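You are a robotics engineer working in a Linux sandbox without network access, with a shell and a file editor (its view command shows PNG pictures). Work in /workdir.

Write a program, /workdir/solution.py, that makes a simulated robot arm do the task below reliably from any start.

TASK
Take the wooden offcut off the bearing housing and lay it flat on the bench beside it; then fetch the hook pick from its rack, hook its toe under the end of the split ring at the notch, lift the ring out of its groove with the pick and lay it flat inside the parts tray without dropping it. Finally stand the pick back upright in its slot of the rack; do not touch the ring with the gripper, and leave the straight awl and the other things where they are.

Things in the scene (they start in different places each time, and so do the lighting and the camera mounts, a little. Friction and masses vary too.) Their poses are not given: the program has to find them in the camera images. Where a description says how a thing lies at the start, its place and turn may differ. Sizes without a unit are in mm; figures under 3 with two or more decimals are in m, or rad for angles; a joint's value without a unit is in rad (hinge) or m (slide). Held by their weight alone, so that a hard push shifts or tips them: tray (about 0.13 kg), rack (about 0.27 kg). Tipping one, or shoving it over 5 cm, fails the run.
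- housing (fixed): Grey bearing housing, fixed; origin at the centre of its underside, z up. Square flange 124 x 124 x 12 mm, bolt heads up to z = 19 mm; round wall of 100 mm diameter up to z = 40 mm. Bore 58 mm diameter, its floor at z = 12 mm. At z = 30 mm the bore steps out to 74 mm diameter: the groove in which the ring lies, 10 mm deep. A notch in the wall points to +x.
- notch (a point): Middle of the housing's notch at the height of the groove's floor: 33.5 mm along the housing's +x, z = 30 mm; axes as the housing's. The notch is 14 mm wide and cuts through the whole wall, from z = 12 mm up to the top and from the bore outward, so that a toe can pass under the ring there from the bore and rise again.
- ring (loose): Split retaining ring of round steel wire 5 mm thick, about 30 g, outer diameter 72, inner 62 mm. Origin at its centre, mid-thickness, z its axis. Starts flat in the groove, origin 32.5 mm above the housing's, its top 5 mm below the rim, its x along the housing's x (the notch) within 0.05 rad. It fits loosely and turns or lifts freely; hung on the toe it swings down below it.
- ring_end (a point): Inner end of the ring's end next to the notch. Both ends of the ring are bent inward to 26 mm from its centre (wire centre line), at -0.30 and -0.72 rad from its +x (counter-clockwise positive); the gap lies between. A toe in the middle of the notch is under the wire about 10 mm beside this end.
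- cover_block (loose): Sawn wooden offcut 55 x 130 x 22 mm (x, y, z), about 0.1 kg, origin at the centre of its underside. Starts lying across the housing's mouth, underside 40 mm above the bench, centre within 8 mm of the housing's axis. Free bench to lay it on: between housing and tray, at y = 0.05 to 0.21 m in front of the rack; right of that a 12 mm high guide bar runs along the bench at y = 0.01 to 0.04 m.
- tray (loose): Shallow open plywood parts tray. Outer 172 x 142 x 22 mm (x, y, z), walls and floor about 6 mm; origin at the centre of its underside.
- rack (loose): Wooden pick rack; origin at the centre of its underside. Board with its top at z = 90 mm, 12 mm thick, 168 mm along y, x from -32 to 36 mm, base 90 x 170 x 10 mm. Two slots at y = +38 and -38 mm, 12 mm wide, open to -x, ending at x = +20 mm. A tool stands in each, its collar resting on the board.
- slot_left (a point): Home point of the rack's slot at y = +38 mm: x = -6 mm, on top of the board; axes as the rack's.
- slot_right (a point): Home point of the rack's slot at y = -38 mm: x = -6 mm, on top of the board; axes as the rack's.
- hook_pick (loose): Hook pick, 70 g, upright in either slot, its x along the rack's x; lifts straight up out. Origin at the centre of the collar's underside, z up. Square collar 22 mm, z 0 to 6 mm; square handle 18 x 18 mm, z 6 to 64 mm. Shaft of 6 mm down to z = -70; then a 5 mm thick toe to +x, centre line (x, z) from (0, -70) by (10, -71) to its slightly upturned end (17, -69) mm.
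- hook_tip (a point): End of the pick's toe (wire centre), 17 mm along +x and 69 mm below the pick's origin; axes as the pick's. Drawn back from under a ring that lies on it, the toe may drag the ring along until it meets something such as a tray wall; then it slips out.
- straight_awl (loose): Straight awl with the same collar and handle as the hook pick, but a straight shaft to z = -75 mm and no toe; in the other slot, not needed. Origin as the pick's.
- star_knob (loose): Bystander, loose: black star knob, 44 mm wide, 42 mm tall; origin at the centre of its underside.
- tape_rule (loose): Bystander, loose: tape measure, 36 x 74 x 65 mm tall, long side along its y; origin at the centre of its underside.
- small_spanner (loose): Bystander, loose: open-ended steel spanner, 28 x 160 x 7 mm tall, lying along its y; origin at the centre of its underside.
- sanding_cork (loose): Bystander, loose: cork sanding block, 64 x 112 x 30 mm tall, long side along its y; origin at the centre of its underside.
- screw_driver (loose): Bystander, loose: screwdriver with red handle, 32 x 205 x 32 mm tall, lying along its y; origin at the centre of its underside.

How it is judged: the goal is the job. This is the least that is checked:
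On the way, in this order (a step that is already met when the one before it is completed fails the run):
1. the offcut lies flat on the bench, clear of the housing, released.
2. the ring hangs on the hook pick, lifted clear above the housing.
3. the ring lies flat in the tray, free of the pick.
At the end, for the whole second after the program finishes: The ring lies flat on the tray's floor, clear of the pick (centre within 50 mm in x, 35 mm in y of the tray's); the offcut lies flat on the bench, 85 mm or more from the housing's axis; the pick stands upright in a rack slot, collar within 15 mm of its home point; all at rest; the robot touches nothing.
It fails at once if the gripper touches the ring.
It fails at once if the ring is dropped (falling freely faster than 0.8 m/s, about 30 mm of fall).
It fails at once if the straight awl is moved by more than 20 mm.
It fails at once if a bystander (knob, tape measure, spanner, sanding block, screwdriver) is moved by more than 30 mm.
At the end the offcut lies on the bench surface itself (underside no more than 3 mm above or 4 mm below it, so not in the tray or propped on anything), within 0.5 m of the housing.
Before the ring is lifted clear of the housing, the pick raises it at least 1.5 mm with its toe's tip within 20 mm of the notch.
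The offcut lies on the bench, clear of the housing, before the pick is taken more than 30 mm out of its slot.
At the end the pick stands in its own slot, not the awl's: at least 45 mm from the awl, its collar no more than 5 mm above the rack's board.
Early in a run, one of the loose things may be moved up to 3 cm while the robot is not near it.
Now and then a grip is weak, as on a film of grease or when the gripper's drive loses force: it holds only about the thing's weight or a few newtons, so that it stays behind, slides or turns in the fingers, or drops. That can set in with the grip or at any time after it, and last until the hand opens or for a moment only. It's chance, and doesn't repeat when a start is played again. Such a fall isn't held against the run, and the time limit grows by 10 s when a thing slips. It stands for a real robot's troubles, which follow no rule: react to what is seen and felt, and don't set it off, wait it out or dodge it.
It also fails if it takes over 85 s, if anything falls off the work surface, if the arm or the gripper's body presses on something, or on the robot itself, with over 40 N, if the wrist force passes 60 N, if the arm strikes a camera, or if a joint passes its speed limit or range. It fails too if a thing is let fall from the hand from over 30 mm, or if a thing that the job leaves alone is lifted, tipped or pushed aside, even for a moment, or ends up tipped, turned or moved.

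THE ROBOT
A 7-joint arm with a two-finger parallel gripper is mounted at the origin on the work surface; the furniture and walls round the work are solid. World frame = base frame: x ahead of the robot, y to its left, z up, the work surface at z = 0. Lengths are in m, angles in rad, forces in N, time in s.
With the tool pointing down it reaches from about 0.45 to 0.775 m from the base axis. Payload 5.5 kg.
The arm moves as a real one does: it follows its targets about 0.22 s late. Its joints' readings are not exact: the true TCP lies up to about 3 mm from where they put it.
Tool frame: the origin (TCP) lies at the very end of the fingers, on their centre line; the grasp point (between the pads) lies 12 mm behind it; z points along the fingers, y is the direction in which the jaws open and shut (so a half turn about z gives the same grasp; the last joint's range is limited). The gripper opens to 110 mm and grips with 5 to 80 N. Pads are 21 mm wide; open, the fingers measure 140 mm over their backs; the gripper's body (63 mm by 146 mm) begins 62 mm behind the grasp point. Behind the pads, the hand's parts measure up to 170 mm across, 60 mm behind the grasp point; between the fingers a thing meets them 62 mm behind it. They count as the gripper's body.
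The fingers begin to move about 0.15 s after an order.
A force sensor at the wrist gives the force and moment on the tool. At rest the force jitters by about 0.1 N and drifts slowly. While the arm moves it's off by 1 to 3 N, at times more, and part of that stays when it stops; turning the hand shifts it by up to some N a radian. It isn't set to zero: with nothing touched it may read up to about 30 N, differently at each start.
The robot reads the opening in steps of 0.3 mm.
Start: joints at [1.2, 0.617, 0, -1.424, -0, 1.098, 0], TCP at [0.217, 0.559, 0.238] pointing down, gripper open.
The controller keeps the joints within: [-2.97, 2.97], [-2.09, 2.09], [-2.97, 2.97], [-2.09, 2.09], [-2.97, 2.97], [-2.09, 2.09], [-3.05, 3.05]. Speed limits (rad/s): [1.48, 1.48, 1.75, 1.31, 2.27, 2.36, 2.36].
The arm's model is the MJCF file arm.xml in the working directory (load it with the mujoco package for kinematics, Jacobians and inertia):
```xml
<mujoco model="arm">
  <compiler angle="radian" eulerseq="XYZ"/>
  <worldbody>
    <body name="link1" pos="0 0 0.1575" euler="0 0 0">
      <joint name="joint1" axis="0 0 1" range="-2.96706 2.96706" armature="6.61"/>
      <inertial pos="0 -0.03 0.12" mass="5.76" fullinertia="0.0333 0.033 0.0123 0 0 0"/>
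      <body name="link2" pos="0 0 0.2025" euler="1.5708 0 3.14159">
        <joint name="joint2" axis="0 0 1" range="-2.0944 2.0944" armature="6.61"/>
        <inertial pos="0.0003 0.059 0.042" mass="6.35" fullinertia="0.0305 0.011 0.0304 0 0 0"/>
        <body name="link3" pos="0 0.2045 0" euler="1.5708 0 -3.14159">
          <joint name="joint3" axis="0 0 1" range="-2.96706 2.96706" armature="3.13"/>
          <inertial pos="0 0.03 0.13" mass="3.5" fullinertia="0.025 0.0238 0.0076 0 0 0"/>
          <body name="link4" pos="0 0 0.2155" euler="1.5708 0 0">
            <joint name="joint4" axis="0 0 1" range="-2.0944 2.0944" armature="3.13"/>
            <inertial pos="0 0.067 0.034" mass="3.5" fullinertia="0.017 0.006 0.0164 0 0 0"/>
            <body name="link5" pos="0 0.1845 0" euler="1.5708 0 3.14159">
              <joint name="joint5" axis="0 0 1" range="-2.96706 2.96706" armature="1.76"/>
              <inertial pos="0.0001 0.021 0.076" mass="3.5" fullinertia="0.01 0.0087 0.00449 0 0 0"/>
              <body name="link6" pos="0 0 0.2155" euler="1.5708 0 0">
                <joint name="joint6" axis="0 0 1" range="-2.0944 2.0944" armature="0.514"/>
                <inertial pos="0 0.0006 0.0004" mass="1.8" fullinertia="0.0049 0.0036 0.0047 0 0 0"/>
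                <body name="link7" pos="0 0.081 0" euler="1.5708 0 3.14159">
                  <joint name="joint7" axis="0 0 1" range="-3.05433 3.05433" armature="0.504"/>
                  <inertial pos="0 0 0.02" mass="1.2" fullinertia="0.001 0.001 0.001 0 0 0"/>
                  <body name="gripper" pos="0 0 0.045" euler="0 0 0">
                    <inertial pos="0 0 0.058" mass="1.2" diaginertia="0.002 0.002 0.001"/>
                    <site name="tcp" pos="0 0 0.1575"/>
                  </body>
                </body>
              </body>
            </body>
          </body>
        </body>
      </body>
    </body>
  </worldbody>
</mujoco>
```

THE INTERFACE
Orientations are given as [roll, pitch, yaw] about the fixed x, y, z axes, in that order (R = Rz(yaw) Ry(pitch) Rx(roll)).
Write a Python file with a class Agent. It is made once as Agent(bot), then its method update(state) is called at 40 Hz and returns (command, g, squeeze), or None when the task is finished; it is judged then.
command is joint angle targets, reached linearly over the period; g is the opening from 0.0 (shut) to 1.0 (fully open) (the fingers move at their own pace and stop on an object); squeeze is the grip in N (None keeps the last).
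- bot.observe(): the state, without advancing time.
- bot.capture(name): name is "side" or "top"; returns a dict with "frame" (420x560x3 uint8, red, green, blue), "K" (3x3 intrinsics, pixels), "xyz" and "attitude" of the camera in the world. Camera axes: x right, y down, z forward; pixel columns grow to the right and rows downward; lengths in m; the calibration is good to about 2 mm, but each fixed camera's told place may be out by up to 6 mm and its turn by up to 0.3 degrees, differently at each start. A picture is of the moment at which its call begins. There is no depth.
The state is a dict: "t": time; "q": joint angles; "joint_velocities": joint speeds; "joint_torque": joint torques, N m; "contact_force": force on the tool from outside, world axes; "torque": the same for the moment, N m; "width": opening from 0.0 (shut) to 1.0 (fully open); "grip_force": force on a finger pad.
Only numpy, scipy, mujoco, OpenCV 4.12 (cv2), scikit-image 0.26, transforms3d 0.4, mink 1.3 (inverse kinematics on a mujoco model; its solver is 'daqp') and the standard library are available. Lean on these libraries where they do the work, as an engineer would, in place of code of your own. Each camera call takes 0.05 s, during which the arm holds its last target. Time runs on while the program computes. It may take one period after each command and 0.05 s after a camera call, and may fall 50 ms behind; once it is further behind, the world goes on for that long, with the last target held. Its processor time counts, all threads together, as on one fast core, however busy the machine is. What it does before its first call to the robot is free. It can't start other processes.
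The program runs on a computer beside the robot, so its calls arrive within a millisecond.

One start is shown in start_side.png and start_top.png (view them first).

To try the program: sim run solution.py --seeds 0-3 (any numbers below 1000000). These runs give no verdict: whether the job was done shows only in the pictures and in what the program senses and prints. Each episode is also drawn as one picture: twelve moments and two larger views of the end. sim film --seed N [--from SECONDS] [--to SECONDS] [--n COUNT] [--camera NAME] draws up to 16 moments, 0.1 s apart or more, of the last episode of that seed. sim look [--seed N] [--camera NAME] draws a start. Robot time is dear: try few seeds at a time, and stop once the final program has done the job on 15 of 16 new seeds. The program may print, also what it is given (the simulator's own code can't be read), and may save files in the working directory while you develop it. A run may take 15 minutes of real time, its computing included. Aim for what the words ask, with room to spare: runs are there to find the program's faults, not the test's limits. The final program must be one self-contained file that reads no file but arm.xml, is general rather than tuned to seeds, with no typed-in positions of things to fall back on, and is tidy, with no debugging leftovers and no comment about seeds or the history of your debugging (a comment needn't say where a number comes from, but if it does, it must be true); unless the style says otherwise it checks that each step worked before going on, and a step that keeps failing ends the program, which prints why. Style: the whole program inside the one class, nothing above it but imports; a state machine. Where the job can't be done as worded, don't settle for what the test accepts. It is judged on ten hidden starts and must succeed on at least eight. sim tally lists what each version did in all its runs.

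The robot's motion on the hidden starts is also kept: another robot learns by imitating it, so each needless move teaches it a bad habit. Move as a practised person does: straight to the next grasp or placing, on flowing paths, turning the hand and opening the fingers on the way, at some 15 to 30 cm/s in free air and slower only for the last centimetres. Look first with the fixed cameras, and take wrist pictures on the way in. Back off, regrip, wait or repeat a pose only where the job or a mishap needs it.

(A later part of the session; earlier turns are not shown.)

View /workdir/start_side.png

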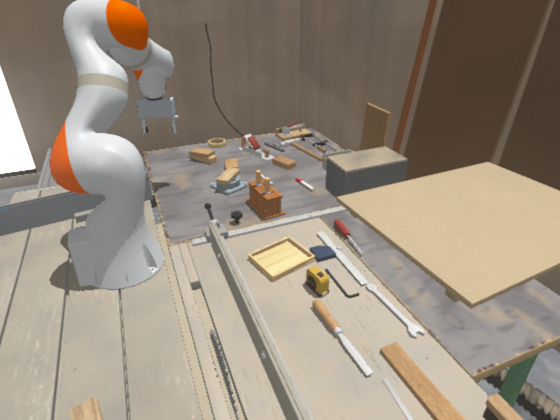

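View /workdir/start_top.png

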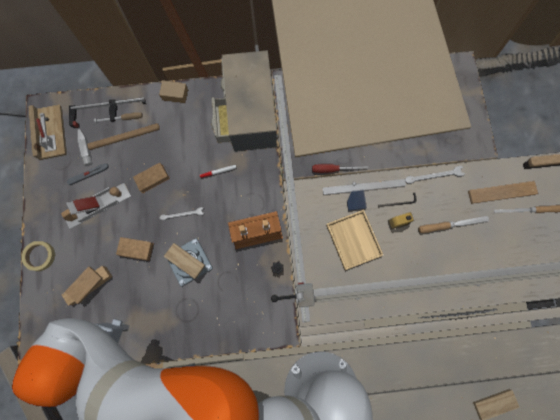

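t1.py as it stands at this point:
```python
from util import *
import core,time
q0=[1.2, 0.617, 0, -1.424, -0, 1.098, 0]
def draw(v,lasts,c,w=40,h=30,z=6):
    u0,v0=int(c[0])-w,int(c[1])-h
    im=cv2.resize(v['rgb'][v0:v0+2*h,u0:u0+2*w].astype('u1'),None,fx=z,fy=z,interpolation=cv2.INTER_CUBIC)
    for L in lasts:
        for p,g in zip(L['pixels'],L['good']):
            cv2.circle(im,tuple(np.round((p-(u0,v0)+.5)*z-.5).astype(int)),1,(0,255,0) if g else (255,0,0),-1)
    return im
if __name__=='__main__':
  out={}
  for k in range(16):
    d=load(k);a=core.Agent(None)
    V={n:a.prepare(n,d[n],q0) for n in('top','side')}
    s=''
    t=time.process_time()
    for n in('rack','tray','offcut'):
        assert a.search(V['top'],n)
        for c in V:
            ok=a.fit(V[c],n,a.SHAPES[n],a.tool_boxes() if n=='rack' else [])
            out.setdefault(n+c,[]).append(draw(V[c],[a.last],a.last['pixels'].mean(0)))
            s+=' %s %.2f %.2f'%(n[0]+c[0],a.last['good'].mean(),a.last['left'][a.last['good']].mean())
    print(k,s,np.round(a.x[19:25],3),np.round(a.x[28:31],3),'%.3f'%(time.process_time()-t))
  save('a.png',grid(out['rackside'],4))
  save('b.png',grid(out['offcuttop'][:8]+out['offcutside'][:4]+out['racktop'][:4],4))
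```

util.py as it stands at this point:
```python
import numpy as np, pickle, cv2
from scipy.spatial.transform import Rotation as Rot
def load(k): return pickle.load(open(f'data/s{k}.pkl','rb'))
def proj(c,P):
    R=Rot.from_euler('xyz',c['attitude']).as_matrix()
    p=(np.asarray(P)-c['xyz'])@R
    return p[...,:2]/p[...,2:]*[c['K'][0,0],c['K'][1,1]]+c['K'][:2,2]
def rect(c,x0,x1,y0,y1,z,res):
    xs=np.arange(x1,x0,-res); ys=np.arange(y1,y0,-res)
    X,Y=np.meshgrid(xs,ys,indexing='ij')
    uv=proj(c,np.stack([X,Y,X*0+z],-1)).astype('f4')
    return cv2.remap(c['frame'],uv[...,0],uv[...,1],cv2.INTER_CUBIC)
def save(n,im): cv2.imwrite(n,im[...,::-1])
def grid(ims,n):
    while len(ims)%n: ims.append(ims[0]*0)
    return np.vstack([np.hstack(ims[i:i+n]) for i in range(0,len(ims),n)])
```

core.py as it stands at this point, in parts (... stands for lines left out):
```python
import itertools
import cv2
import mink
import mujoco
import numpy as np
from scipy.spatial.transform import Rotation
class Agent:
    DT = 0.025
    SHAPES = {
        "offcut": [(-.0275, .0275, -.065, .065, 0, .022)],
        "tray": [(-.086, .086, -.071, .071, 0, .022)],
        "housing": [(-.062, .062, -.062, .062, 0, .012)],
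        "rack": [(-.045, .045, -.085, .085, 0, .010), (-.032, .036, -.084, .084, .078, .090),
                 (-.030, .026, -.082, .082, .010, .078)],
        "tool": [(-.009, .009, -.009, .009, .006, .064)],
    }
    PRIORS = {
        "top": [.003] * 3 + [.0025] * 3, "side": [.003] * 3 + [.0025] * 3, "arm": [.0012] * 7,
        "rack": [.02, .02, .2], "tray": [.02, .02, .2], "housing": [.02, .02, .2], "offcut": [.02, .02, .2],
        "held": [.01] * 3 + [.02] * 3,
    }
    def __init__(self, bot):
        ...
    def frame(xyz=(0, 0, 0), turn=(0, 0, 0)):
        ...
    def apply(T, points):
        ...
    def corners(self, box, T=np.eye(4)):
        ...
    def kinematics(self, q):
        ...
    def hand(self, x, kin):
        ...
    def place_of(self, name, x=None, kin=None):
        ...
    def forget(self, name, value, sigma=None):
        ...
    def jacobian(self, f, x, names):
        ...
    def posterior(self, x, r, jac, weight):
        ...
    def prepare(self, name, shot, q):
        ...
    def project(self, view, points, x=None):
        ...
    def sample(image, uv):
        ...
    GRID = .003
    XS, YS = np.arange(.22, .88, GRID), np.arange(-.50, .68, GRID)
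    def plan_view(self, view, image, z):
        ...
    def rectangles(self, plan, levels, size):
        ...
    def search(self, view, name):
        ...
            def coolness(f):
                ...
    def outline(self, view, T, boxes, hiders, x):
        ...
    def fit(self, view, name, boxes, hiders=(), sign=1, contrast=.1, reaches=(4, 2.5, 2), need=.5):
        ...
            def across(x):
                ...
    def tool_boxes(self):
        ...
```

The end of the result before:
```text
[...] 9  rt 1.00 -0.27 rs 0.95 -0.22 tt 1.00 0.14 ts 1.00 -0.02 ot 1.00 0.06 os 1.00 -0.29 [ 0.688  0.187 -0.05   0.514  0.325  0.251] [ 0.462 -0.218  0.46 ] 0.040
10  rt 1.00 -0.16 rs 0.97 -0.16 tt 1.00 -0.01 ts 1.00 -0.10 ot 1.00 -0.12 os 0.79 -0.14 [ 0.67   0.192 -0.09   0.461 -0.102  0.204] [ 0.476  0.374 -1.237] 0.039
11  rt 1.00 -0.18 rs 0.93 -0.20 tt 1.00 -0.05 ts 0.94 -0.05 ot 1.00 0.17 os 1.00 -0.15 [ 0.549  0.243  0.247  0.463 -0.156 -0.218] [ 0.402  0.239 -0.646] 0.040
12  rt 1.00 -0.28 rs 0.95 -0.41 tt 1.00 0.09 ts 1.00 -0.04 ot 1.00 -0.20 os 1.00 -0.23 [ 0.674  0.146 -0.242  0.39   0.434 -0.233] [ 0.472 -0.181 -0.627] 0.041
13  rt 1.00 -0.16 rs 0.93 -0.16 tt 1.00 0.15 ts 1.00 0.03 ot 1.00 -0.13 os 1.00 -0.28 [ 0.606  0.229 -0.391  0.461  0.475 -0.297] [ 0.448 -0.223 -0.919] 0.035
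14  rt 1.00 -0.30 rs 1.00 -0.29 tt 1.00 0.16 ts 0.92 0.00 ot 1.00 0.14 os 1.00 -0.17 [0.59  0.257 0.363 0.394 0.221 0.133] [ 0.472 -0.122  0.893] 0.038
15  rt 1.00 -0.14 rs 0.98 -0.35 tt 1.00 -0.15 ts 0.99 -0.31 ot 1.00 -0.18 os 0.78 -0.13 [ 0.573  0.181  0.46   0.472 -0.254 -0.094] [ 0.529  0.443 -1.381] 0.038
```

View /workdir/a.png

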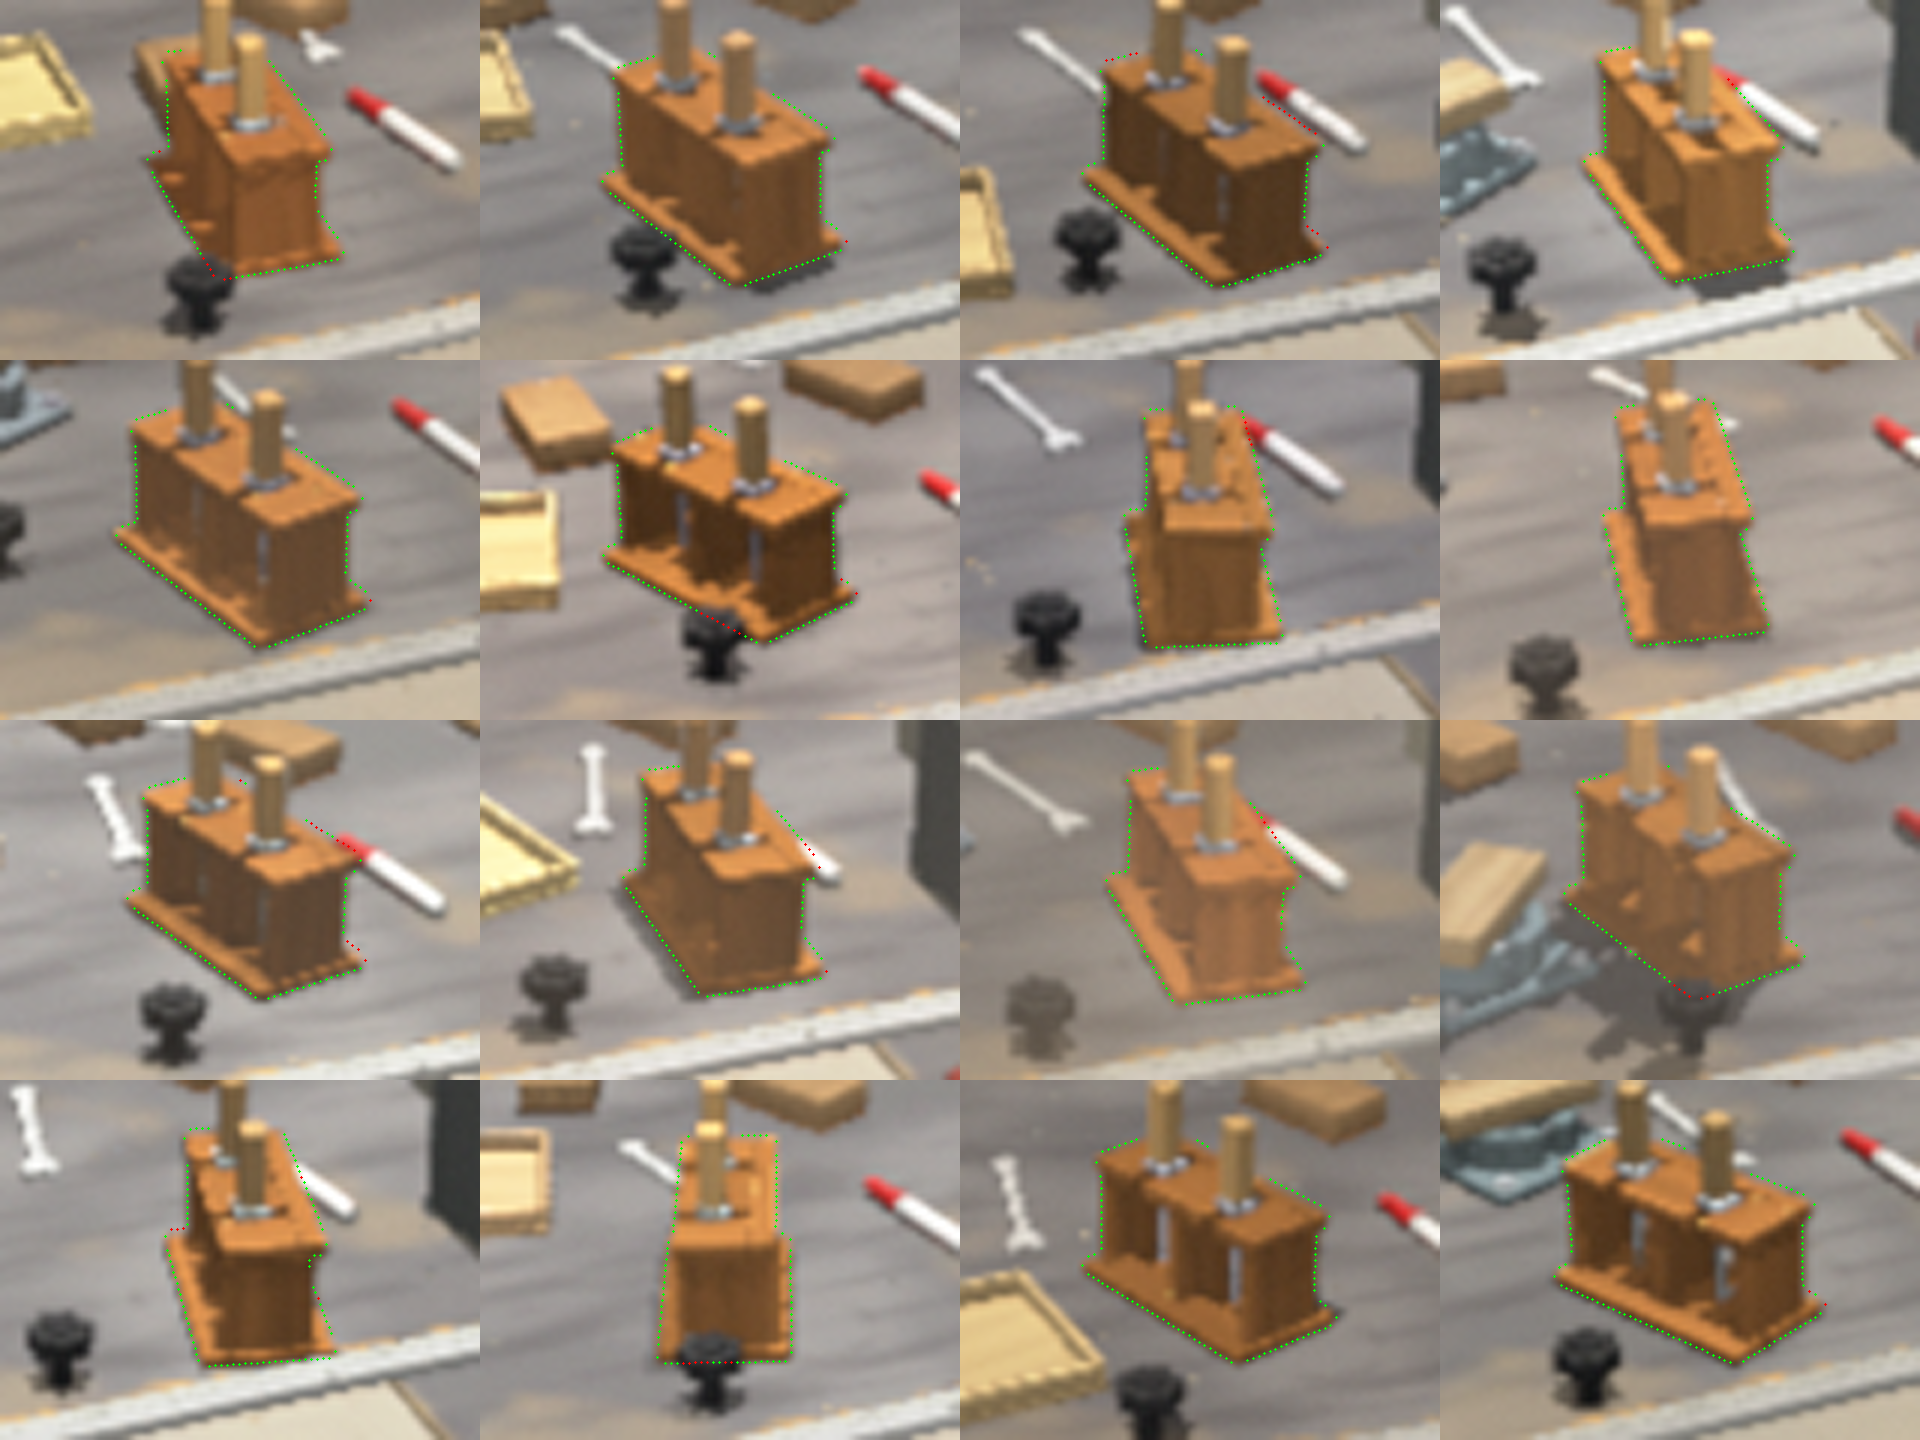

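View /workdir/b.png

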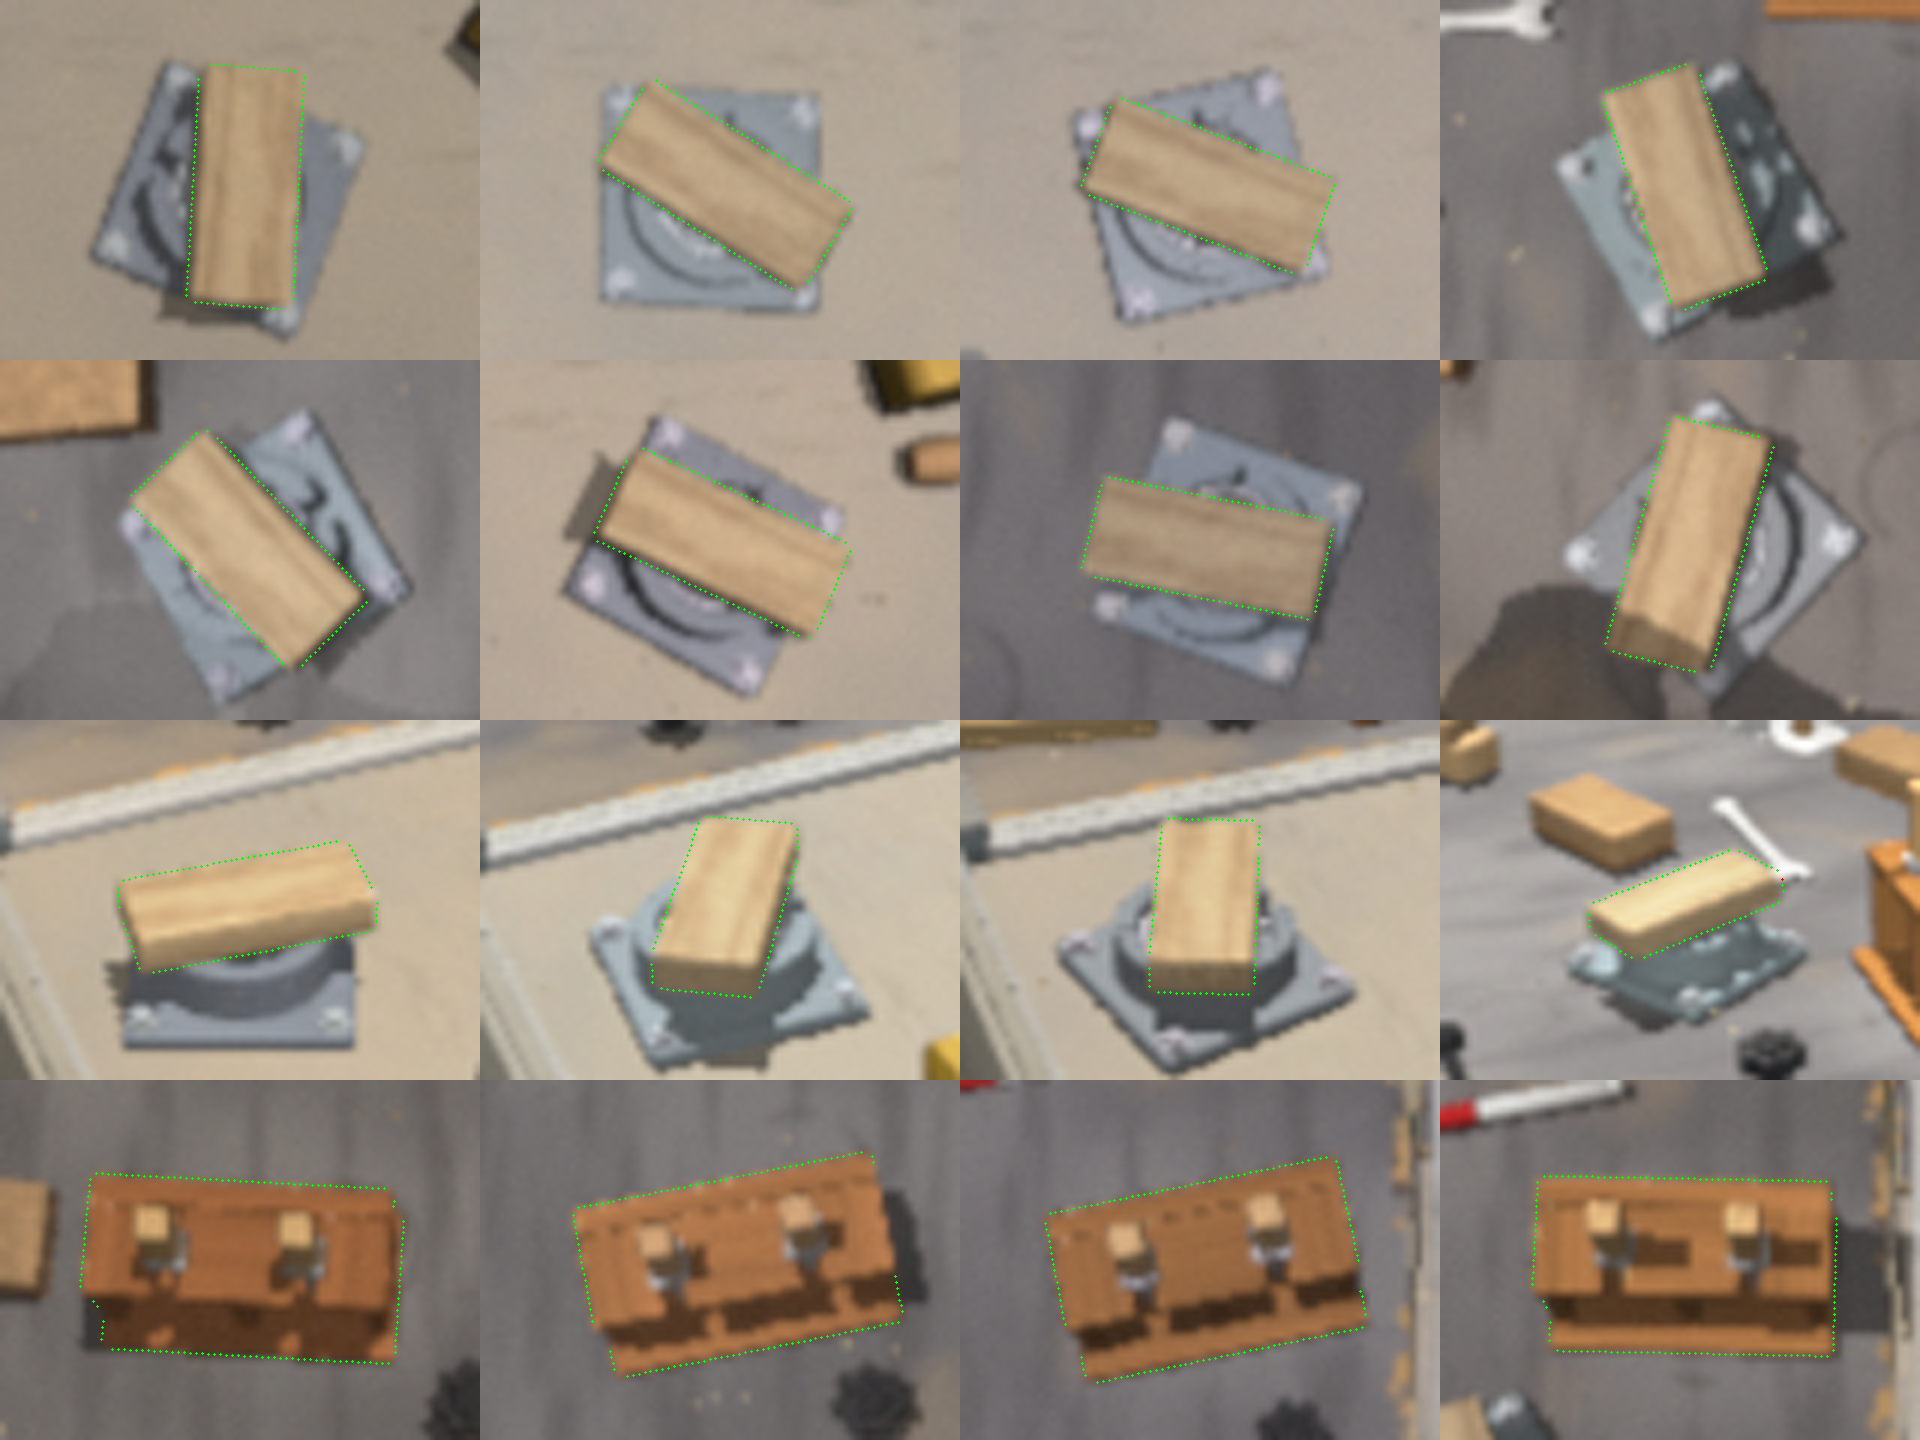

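```bash
cd /workdir; cat > t2.py <<'E'
from t1 import *
from scipy.optimize import least_squares
A=[]
for k in range(16):
    d=load(k);a=core.Agent(None)
    V={n:a.prepare(n,d[n],q0) for n in('top','side')}
    for n in('rack','tray','offcut'):
        a.search(V['top'],n)
        for c in V: a.fit(V[c],n,a.SHAPES[n],a.tool_boxes() if n=='rack' else [])
    A.append((a,V))
# wall dims
for name,idx,vals in(('x0',0,[-.032,-.03,-.028,-.026,-.024]),('x1',1,[.022,.024,.026,.028,.030,.032]),('y',2,[.076,.078,.080,.082,.084])):
  for v in vals:
    b=[-.028,.028,-.080,.080,.01,.078]
    if idx<2:b[idx]=v
    else:b[2],b[3]=-v,v
    e=[]
    for a,V in A:
        x,c=a.x.copy(),a.cov.copy()
        a.fit(V['side'],'rack',a.SHAPES['rack'][:2]+[b],a.tool_boxes(),reaches=(2,2))
        a.x,a.cov=x,c
        L=a.last;m=L['good']&(L['points'][:,2]>.0105)&(L['points'][:,2]<.0775)&(abs(L['normals'][:,0])>.9)
        e+=list(L['left'][m]+.2)
    print(name,v,np.sqrt(np.mean(np.square(e))).round(3))
ims=[]
for k in(5,14,15,4):
    a,V=A[k];Y,Z=np.meshgrid(np.arange(.1,-.1,-.00025),np.arange(.1,0,-.00025))
    im=a.sample(V['side']['rgb'],a.project(V['side'],a.apply(a.place_of('rack'),np.dstack([Y*0-.028,Y,Z]))))
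    im=np.clip(im*1.6,0,255).astype('u1'); im[::20,::40]=255;ims.append(im)
for z in(.01,.09):
    X,Y=np.meshgrid(np.arange(.05,-.05,-.00025),np.arange(.1,-.1,-.00025),indexing='ij')
    im=np.mean([a.sample(V['top']['rgb'],a.project(V['top'],a.apply(a.place_of('rack'),np.dstack([X,Y,X*0+z])))) for a,V in A],0)
    im=np.clip(im*1.5,0,255).astype('u1'); im[::40,::40]=255;ims.append(im)
save('a.png',grid(ims,2))
E
python t2.py
```

View /workdir/a.png

```text
x0 -0.032 0.308
x0 -0.03 0.244
x0 -0.028 0.393
x0 -0.026 0.616
x0 -0.024 0.575
x1 0.022 0.642
x1 0.024 0.656
x1 0.026 0.508
x1 0.028 0.393
x1 0.03 0.399
x1 0.032 0.543
y 0.076 0.802
y 0.078 0.595
y 0.08 0.393
y 0.082 0.303
y 0.084 0.362
```

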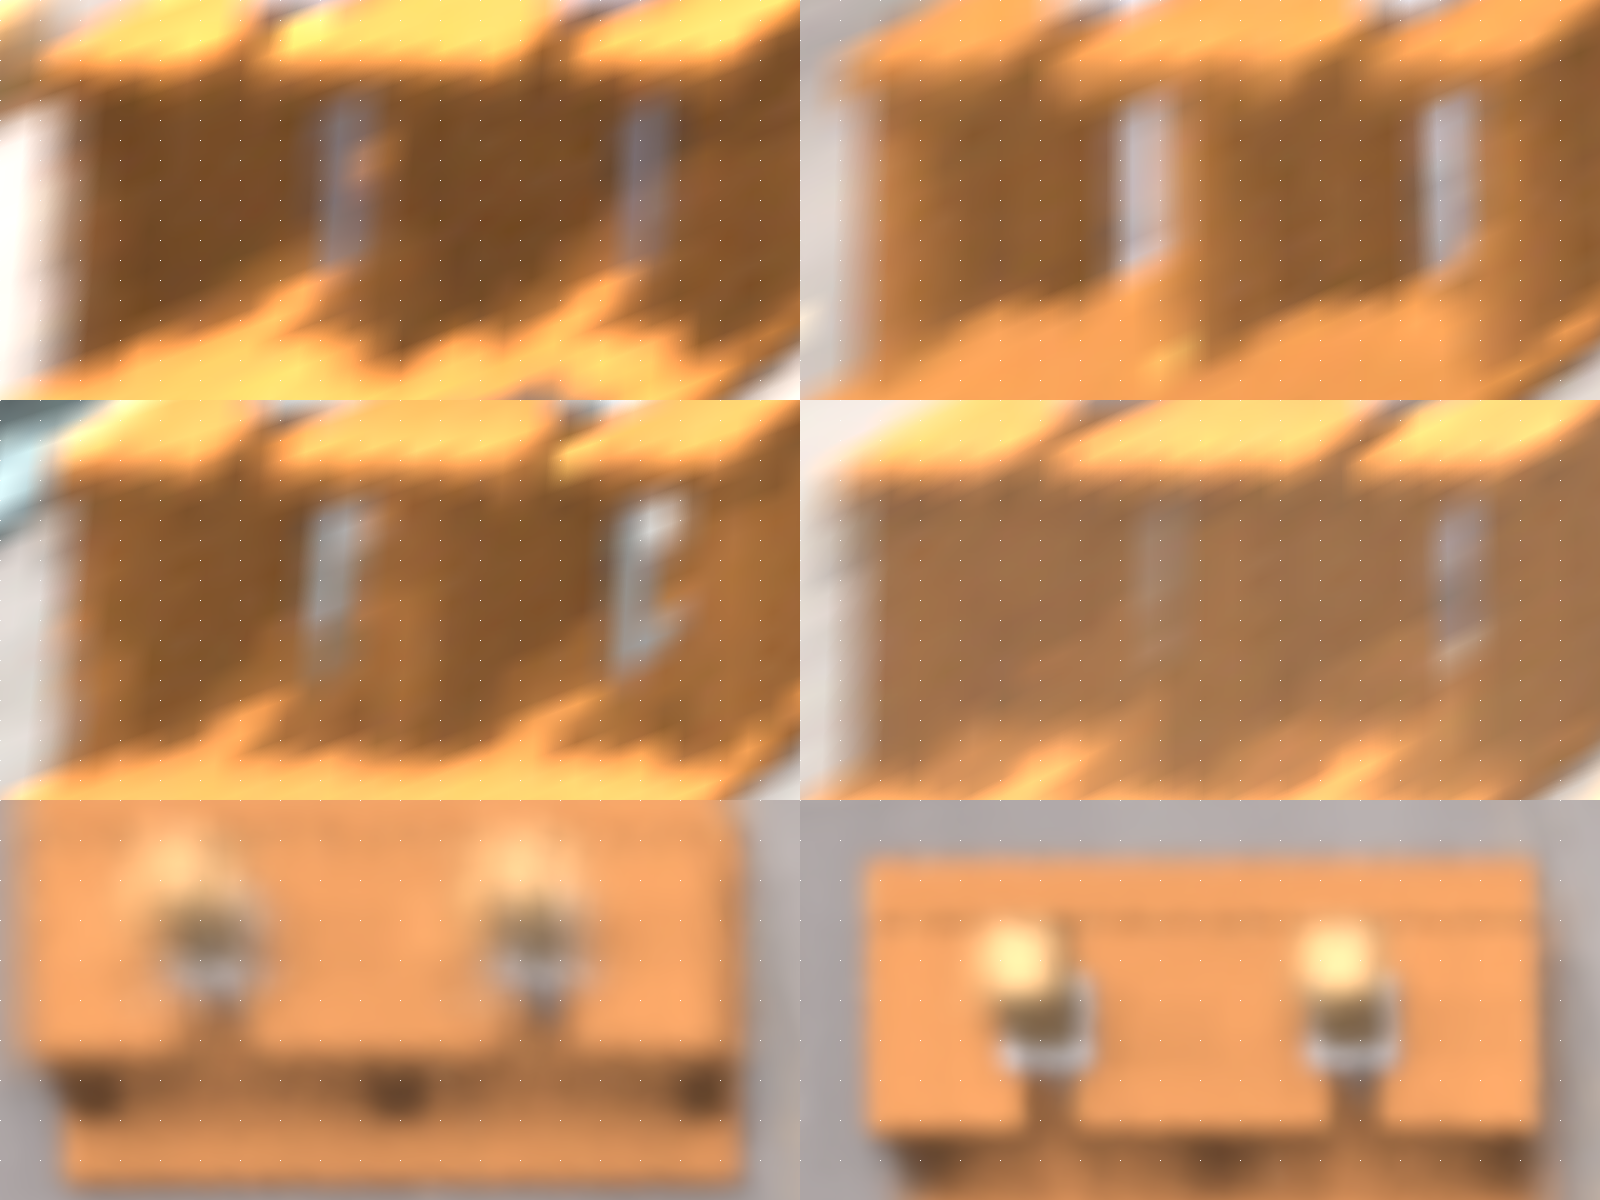

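```bash
cd /workdir; cat > t3.py <<'E'
from util import *
D=[load(k) for k in range(16)]
ims=[]
for c,z in(('top',0),('side',0),('top',.12),('side',.12)):
    im=np.median([rect(d[c],.6,1.1,-.15,.55,z,.00075) for d in D],0)
    im=np.clip(im*1.4,0,255).astype('u1')
    for x in np.arange(.6,1.1,.05):
        for y in np.arange(-.15,.55,.05): cv2.circle(im,(int((.55-y)/.00075),int((1.1-x)/.00075)),2,(0,255,0) if abs(x-.8)+abs(y-.2)>.01 else (255,0,0),-1)
    ims.append(im)
save('a.png',grid(ims,2))
E
python t3.py
```

View /workdir/a.png

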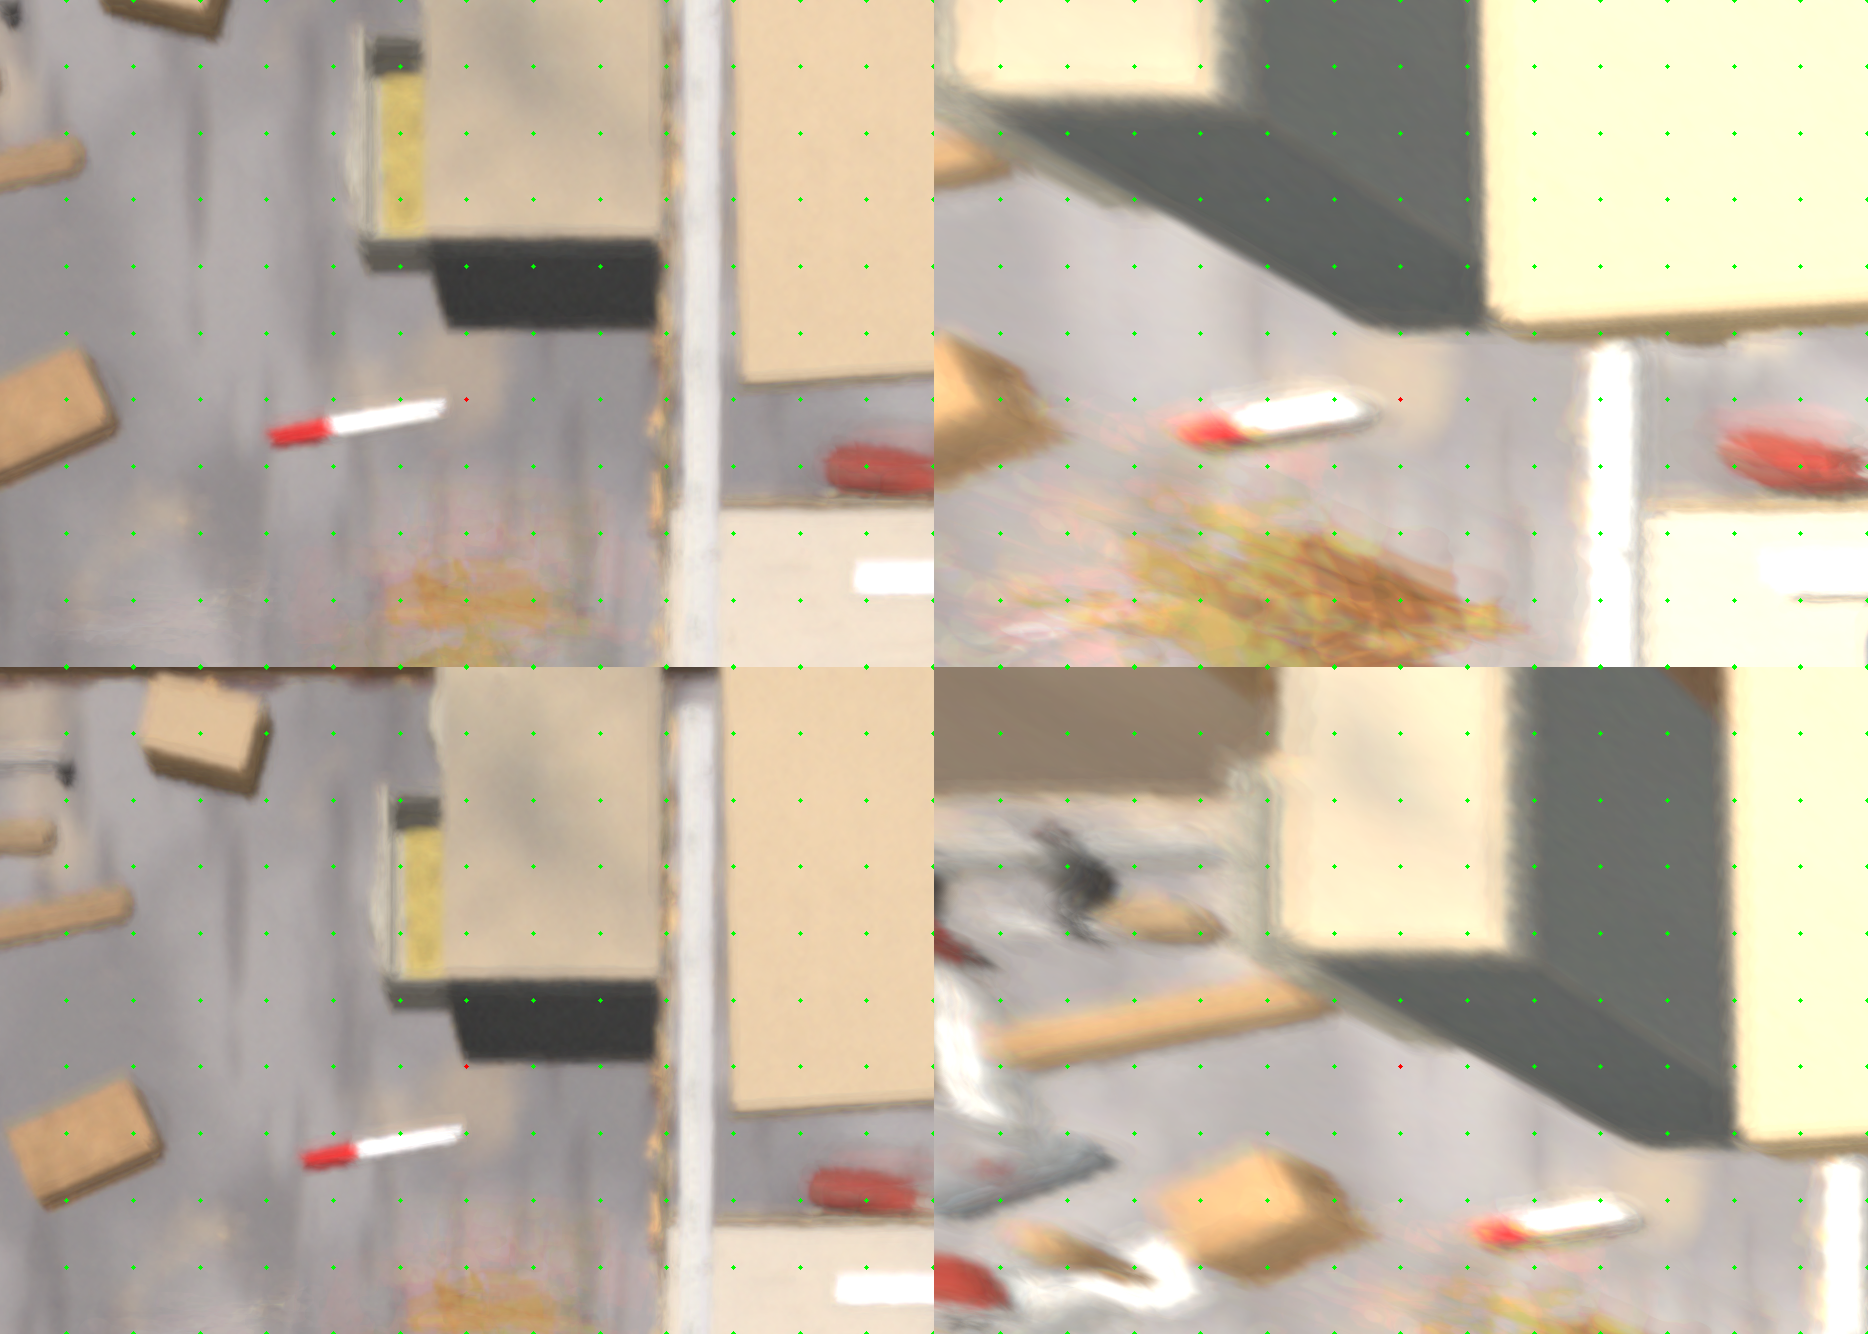

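```bash
cd /workdir; sed -i 's/(-.030, .026, -.082, .082, .010, .078)/(-.030, .030, -.082, .082, .010, .078)/' core.py
cat > ex1_tail.py <<'E'

    BALL = np.array([p for p in itertools.product((-1, 0, 1), repeat=3) if any(p)], float)
    BALL /= np.linalg.norm(BALL, axis=1)[:, None]
    DOWN = np.diag([1., -1, -1, 1])

    def robot_solids(self, view):
        self.kinematics(view["q"])
        T, half = view["kin"][0], view["width"] * .055
        shoulder, elbow, wrist, flange = (self.data.body(n).xpos + r * self.BALL for n, r in
                                          (("link2", .10), ("link4", .095), ("link6", .085), ("gripper", .055)))
        boxes = [(-.032, .032, -.085, .085, -.16, -.070), (-.012, .012, half, half + .018, -.075, 0),
                 (-.012, .012, -half - .018, -half, -.075, 0)]
        return [np.vstack(p) for p in ((shoulder, elbow), (elbow, wrist), (wrist, flange))] + [self.corners(b, T) for b in boxes]

    def look(self, name):
        s = self.bot.observe()
        shot = self.bot.capture(name)
        view = self.prepare(name, shot, s["q"])
        view.update(q=np.array(s["q"]), width=s["width"])
        view["robot"] = self.robot_solids(view)
        self.shots.append((name, shot, s, self.x.copy()))
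        return view

    def encode(self, T, near):
        axis = np.cross((0, 0, -1), T[:3, 2])
        tilt = axis / np.sinc(np.arcsin(np.linalg.norm(axis)) / np.pi)
        R = self.frame(turn=-tilt) @ T
        yaw = near + (np.arctan2(R[1, 0], R[0, 0]) - near + np.pi) % (2 * np.pi) - np.pi
        return np.array([np.arctan2(T[1, 3], T[0, 3]), np.hypot(T[0, 3], T[1, 3]), T[2, 3], tilt[0], tilt[1], yaw])

    def decode(self, p):
        return self.frame((p[1] * np.cos(p[0]), p[1] * np.sin(p[0]), p[2]), (p[3], p[4], 0)) @ self.frame(turn=(0, 0, p[5])) @ self.DOWN

    def go(self, goal, speed=.25):
        while True:
            T = goal() if callable(goal) else goal
            step = self.encode(T, self.aim[0] + np.pi) - self.aim
            ticks = max(np.linalg.norm(step[:3] * (self.aim[1], 1, 1)) / speed, abs(step[5] - step[0]) / 1.5,
                        np.linalg.norm(step[3:5]) / .8) / self.DT
            self.aim = self.aim + step / max(ticks, 1)
            yield
            if ticks <= 1:
                return

    def wait(self, t):
        for _ in range(round(t / self.DT)): yield

    def update(self, state):
        self.s = state
        if not hasattr(self, 'gen'):
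            self.ik = mink.Configuration(self.model, state["q"])
            self.task = mink.FrameTask("tcp", "site", 1., .3)
            self.posture = mink.PostureTask(self.model, [0, 0, .02, 0, 0, 0, 0])
            self.posture.set_target(np.zeros(7))
            T = self.kinematics(state["q"])[0]
            self.aim = self.encode(T, state["q"][0] + np.pi)
            print('aim', self.aim)
            self.trail = [self.aim] * 12
            self.g, self.sq = 1., 40
            self.gen = self.run()
            self.log, self.shots = [], []
            self.err = np.zeros(6)
        try: next(self.gen)
        except StopIteration:
            import pickle
            pickle.dump((self.log, self.shots, self.grasp), open('ex1.pkl', 'wb'))
            return None
        self.trail = self.trail[1:] + [self.aim]
        T = self.decode(np.average(self.trail, 0, np.hanning(len(self.trail) + 2)[1:-1]))
        self.err += .2 * (self.kinematics(self.ik.q)[1] @ self.x[self.at["arm"]] - self.err)
        T[:3, 3] -= self.err[:3]
        self.task.set_target(mink.SE3.from_matrix(T))
        for _ in range(2):
            self.ik.integrate_inplace(mink.solve_ik(self.ik, [self.task, self.posture], 1., "daqp", 1e-6), 1.)
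        self.log.append((dict(state), self.ik.q.copy(), self.g, T))
        return self.ik.q.copy(), self.g, self.sq

    def run(self):
        F = self.frame
        top, side = self.look('top'), self.look('side')
        for n in ('rack', 'tray', 'offcut'):
            self.search(top, n)
            for v in (top, side): self.fit(v, n, self.SHAPES[n], self.tool_boxes() if n == 'rack' else [])
        print(self.x.round(4))
        O = self.place_of('offcut')
        # offcut +y is the far end
        if O[0, 1] < 0: self.x[self.at['offcut'][2]] += np.pi; O = self.place_of('offcut')
        G = F((0, .008, .0055), (0, 0, -np.pi / 2)) @ self.DOWN
        self.grasp = np.linalg.inv(G)
        self.g = .82
        yield from self.go(F((0, 0, .09)) @ O @ G)
        self.look('top'); self.look('side')
        yield from self.go(F((0, 0, .02)) @ O @ G, .2)
        yield from self.go(O @ G, .08)
        yield from self.wait(.4)
        self.g = .3
        yield from self.wait(.8)
        self.look('top'); self.look('side')
        kin = self.kinematics(self.s['q'])
        self.forget('held', 0, [.0003, .02, .02, .003, .003, .003])
        f = lambda x: (np.linalg.inv(self.place_of('offcut', x)) @ self.place_of('held', x, kin))[1:3, 3]
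        r, jac = self.jacobian(f, self.x, ['offcut', 'held', 'arm'])
        self.x, self.cov = self.posterior(self.x, r, jac, np.ones(2) / .0005 ** 2)
        def see():
            for c in ('top', 'side'):
                v = self.look(c)
                ok = self.fit(v, 'held', self.SHAPES['offcut'], v['robot'] + [self.corners(b, self.place_of('rack')) for b in self.SHAPES['rack']] * int(c=='side' and self.aim[1]>.62))
                print(round(self.s['t'], 2), c, ok, (self.x[:19] * 1e3).round(1), (self.x[-6:] * 1e3).round(1))
        yield from self.go(F((0, 0, .06)) @ O @ G, .2)
        see()
        yield from self.go(F((0, 0, .14)) @ O @ G, .2)
        see()
        def at(x, z, p):
            v = self.x[self.at['held']]
            return lambda: self.place_of('rack') @ F((x, -.038, z), (0, -np.radians(p), 0)) @ F(turn=(0, 0, -np.pi / 2)) @ F((0, .065, 0)) @ np.linalg.inv(self.grasp @ F(self.x[self.at['held']][:3], self.x[self.at['held']][3:]))
        yield from self.go(lambda: F((0, -.08, 0)) @ at(.056, .17, 30)())
        see()
        yield from self.go(at(.056, .12, 40))
        see()
        yield from self.go(at(.056, .055, 40), .12)
        yield from self.wait(.6)
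        see()
        for w in ((.038, .035, 30), (.028, .02, 18), (.022, .016, 6)):
            yield from self.go(at(*w), .06)
        yield from self.wait(.6)
        see()
        for x in (.016, .012, .008, .004):
            yield from self.go(at(x, .016, 6), .04)
            yield from self.wait(.6)
            self.look('side')
        for w in ((.022, .016, 6), (.028, .02, 18), (.038, .035, 30), (.056, .055, 40), (.056, .12, 40)):
            yield from self.go(at(*w), .1)
        yield from self.wait(.4)
        self.look('side'); self.look('top')
E
cat core.py ex1_tail.py > ex1.py; sim run ex1.py --seeds 15
```

```text
seed 15: ran (16.5 s)
  peaks (forces smoothed over 0.04 s; joint_speed as a share of its limit): {'wrist_N': 4.43, 'joint_speed': 1.0}
  printed:
    aim [ 1.19999690e+00  6.00025463e-01  2.37508706e-01  1.48418193e-03
     -5.75354053e-04  4.34158998e+00]
    [-1.000e-04  1.700e-03  5.500e-03  4.000e-04  0.000e+00 -1.300e-03
      0.000e+00 -1.800e-03  4.000e-03  5.000e-04 -7.000e-04  1.000e-03
      0.000e+00  0.000e+00  0.000e+00  0.000e+00  0.000e+00  0.000e+00
      0.000e+00  5.733e-01  1.809e-01  4.601e-01  4.724e-01 -2.540e-01
     -9.370e-02  0.000e+00  0.000e+00  0.000e+00  5.290e-01  4.433e-01
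     -1.382e+00  0.000e+00  0.000e+00  0.000e+00  0.000e+00  0.000e+00
      0.000e+00]
    3.85 top False [-0.1  1.7  5.5  0.4  0.  -1.3  0.  -1.8  4.   0.5 -0.7  1.   0.   0.
      0.  -0.   0.   0.   0. ] [-0.  -0.  -0.1  0.   0.   0. ]
    3.85 side True [ 0.2  0.8  4.9 -0.4 -0.1 -1.3  0.1 -2.8  3.7  0.3 -0.8  0.4  0.2 -0.1
      0.2  0.1  0.1 -0.1  0. ] [-0.  -0.3 -0.2  0.1 -0.1  0. ]
    4.35 top False [ 0.2  0.8  4.9 -0.4 -0.1 -1.3  0.1 -2.8  3.7  0.3 -0.8  0.4  0.2 -0.1
      0.2  0.1  0.1 -0.1  0. ] [-0.  -0.3 -0.2  0.1 -0.1  0. ]
    4.35 side True [ 0.2  0.6  4.8 -0.6 -0.1 -1.4  0.2 -3.1  3.7  0.4 -0.7  0.3  0.3 -0.1
      0.2  0.1  0.  -0.1 -0. ] [-0.  -0.3 -0.2  0.2 -0.2  0.1]
    5.95 top False [ 0.2  0.6  4.8 -0.6 -0.1 -1.4  0.2 -3.1  3.7  0.4 -0.7  0.3  0.3 -0.1
      0.2  0.1  0.  -0.1 -0. ] [-0.  -0.3 -0.2  0.2 -0.2  0.1]
    5.95 side False [ 0.2  0.6  4.8 -0.6 -0.1 -1.4  0.2 -3.1  3.7  0.4 -0.7  0.3  0.3 -0.1
      0.2  0.1  0.  -0.1 -0. ] [-0.  -0.3 -0.2  0.2 -0.2  0.1]
    6.4 top True [ 0.7  0.1  4.8 -0.6 -0.5 -1.9  0.5 -3.8  3.6  0.4 -0.8 -0.1  0.5 -0.
      0.4 -0.   0.   0.  -0. ] [-0.   1.  -0.2  0.2 -0.2  0.3]
    6.4 side True [ 1.2  0.4  5.2 -0.4 -0.9 -2.2  1.1 -3.3  3.4  0.6 -0.9 -0.4  0.5 -0.
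      0.4 -0.   0.1  0.  -0. ] [-0.   2.4 -0.1  0.2 -0.2  0.2]
    7.67 top True [ 1.3  0.4  5.  -0.8 -0.9 -2.3  1.1 -3.6  3.4  0.5 -1.  -0.4  0.5 -0.
      0.4 -0.  -0.2  0.2 -0.1] [-0.   2.3 -0.2  0.2 -0.1  0.4]
    7.67 side True [ 1.2  0.4  5.  -0.8 -0.8 -2.3  1.  -3.7  3.3  0.6 -1.  -0.3  0.5 -0.
      0.4  0.  -0.2  0.2 -0.1] [-0.   2.1 -0.2  0.2 -0.1  0.4]
    9.7 top False [ 1.2  0.4  5.  -0.8 -0.8 -2.3  1.  -3.7  3.3  0.6 -1.  -0.3  0.5 -0.
      0.4  0.  -0.2  0.2 -0.1] [-0.   2.1 -0.2  0.2 -0.1  0.4]
    9.7 side False [ 1.2  0.4  5.  -0.8 -0.8 -2.3  1.  -3.7  3.3  0.6 -1.  -0.3  0.5 -0.
      0.4  0.  -0.2  0.2 -0.1] [-0.   2.1 -0.2  0.2 -0.1  0.4]
seed 15 drawn, picture: /workdir/pics/film_18_15.png
1 run
```

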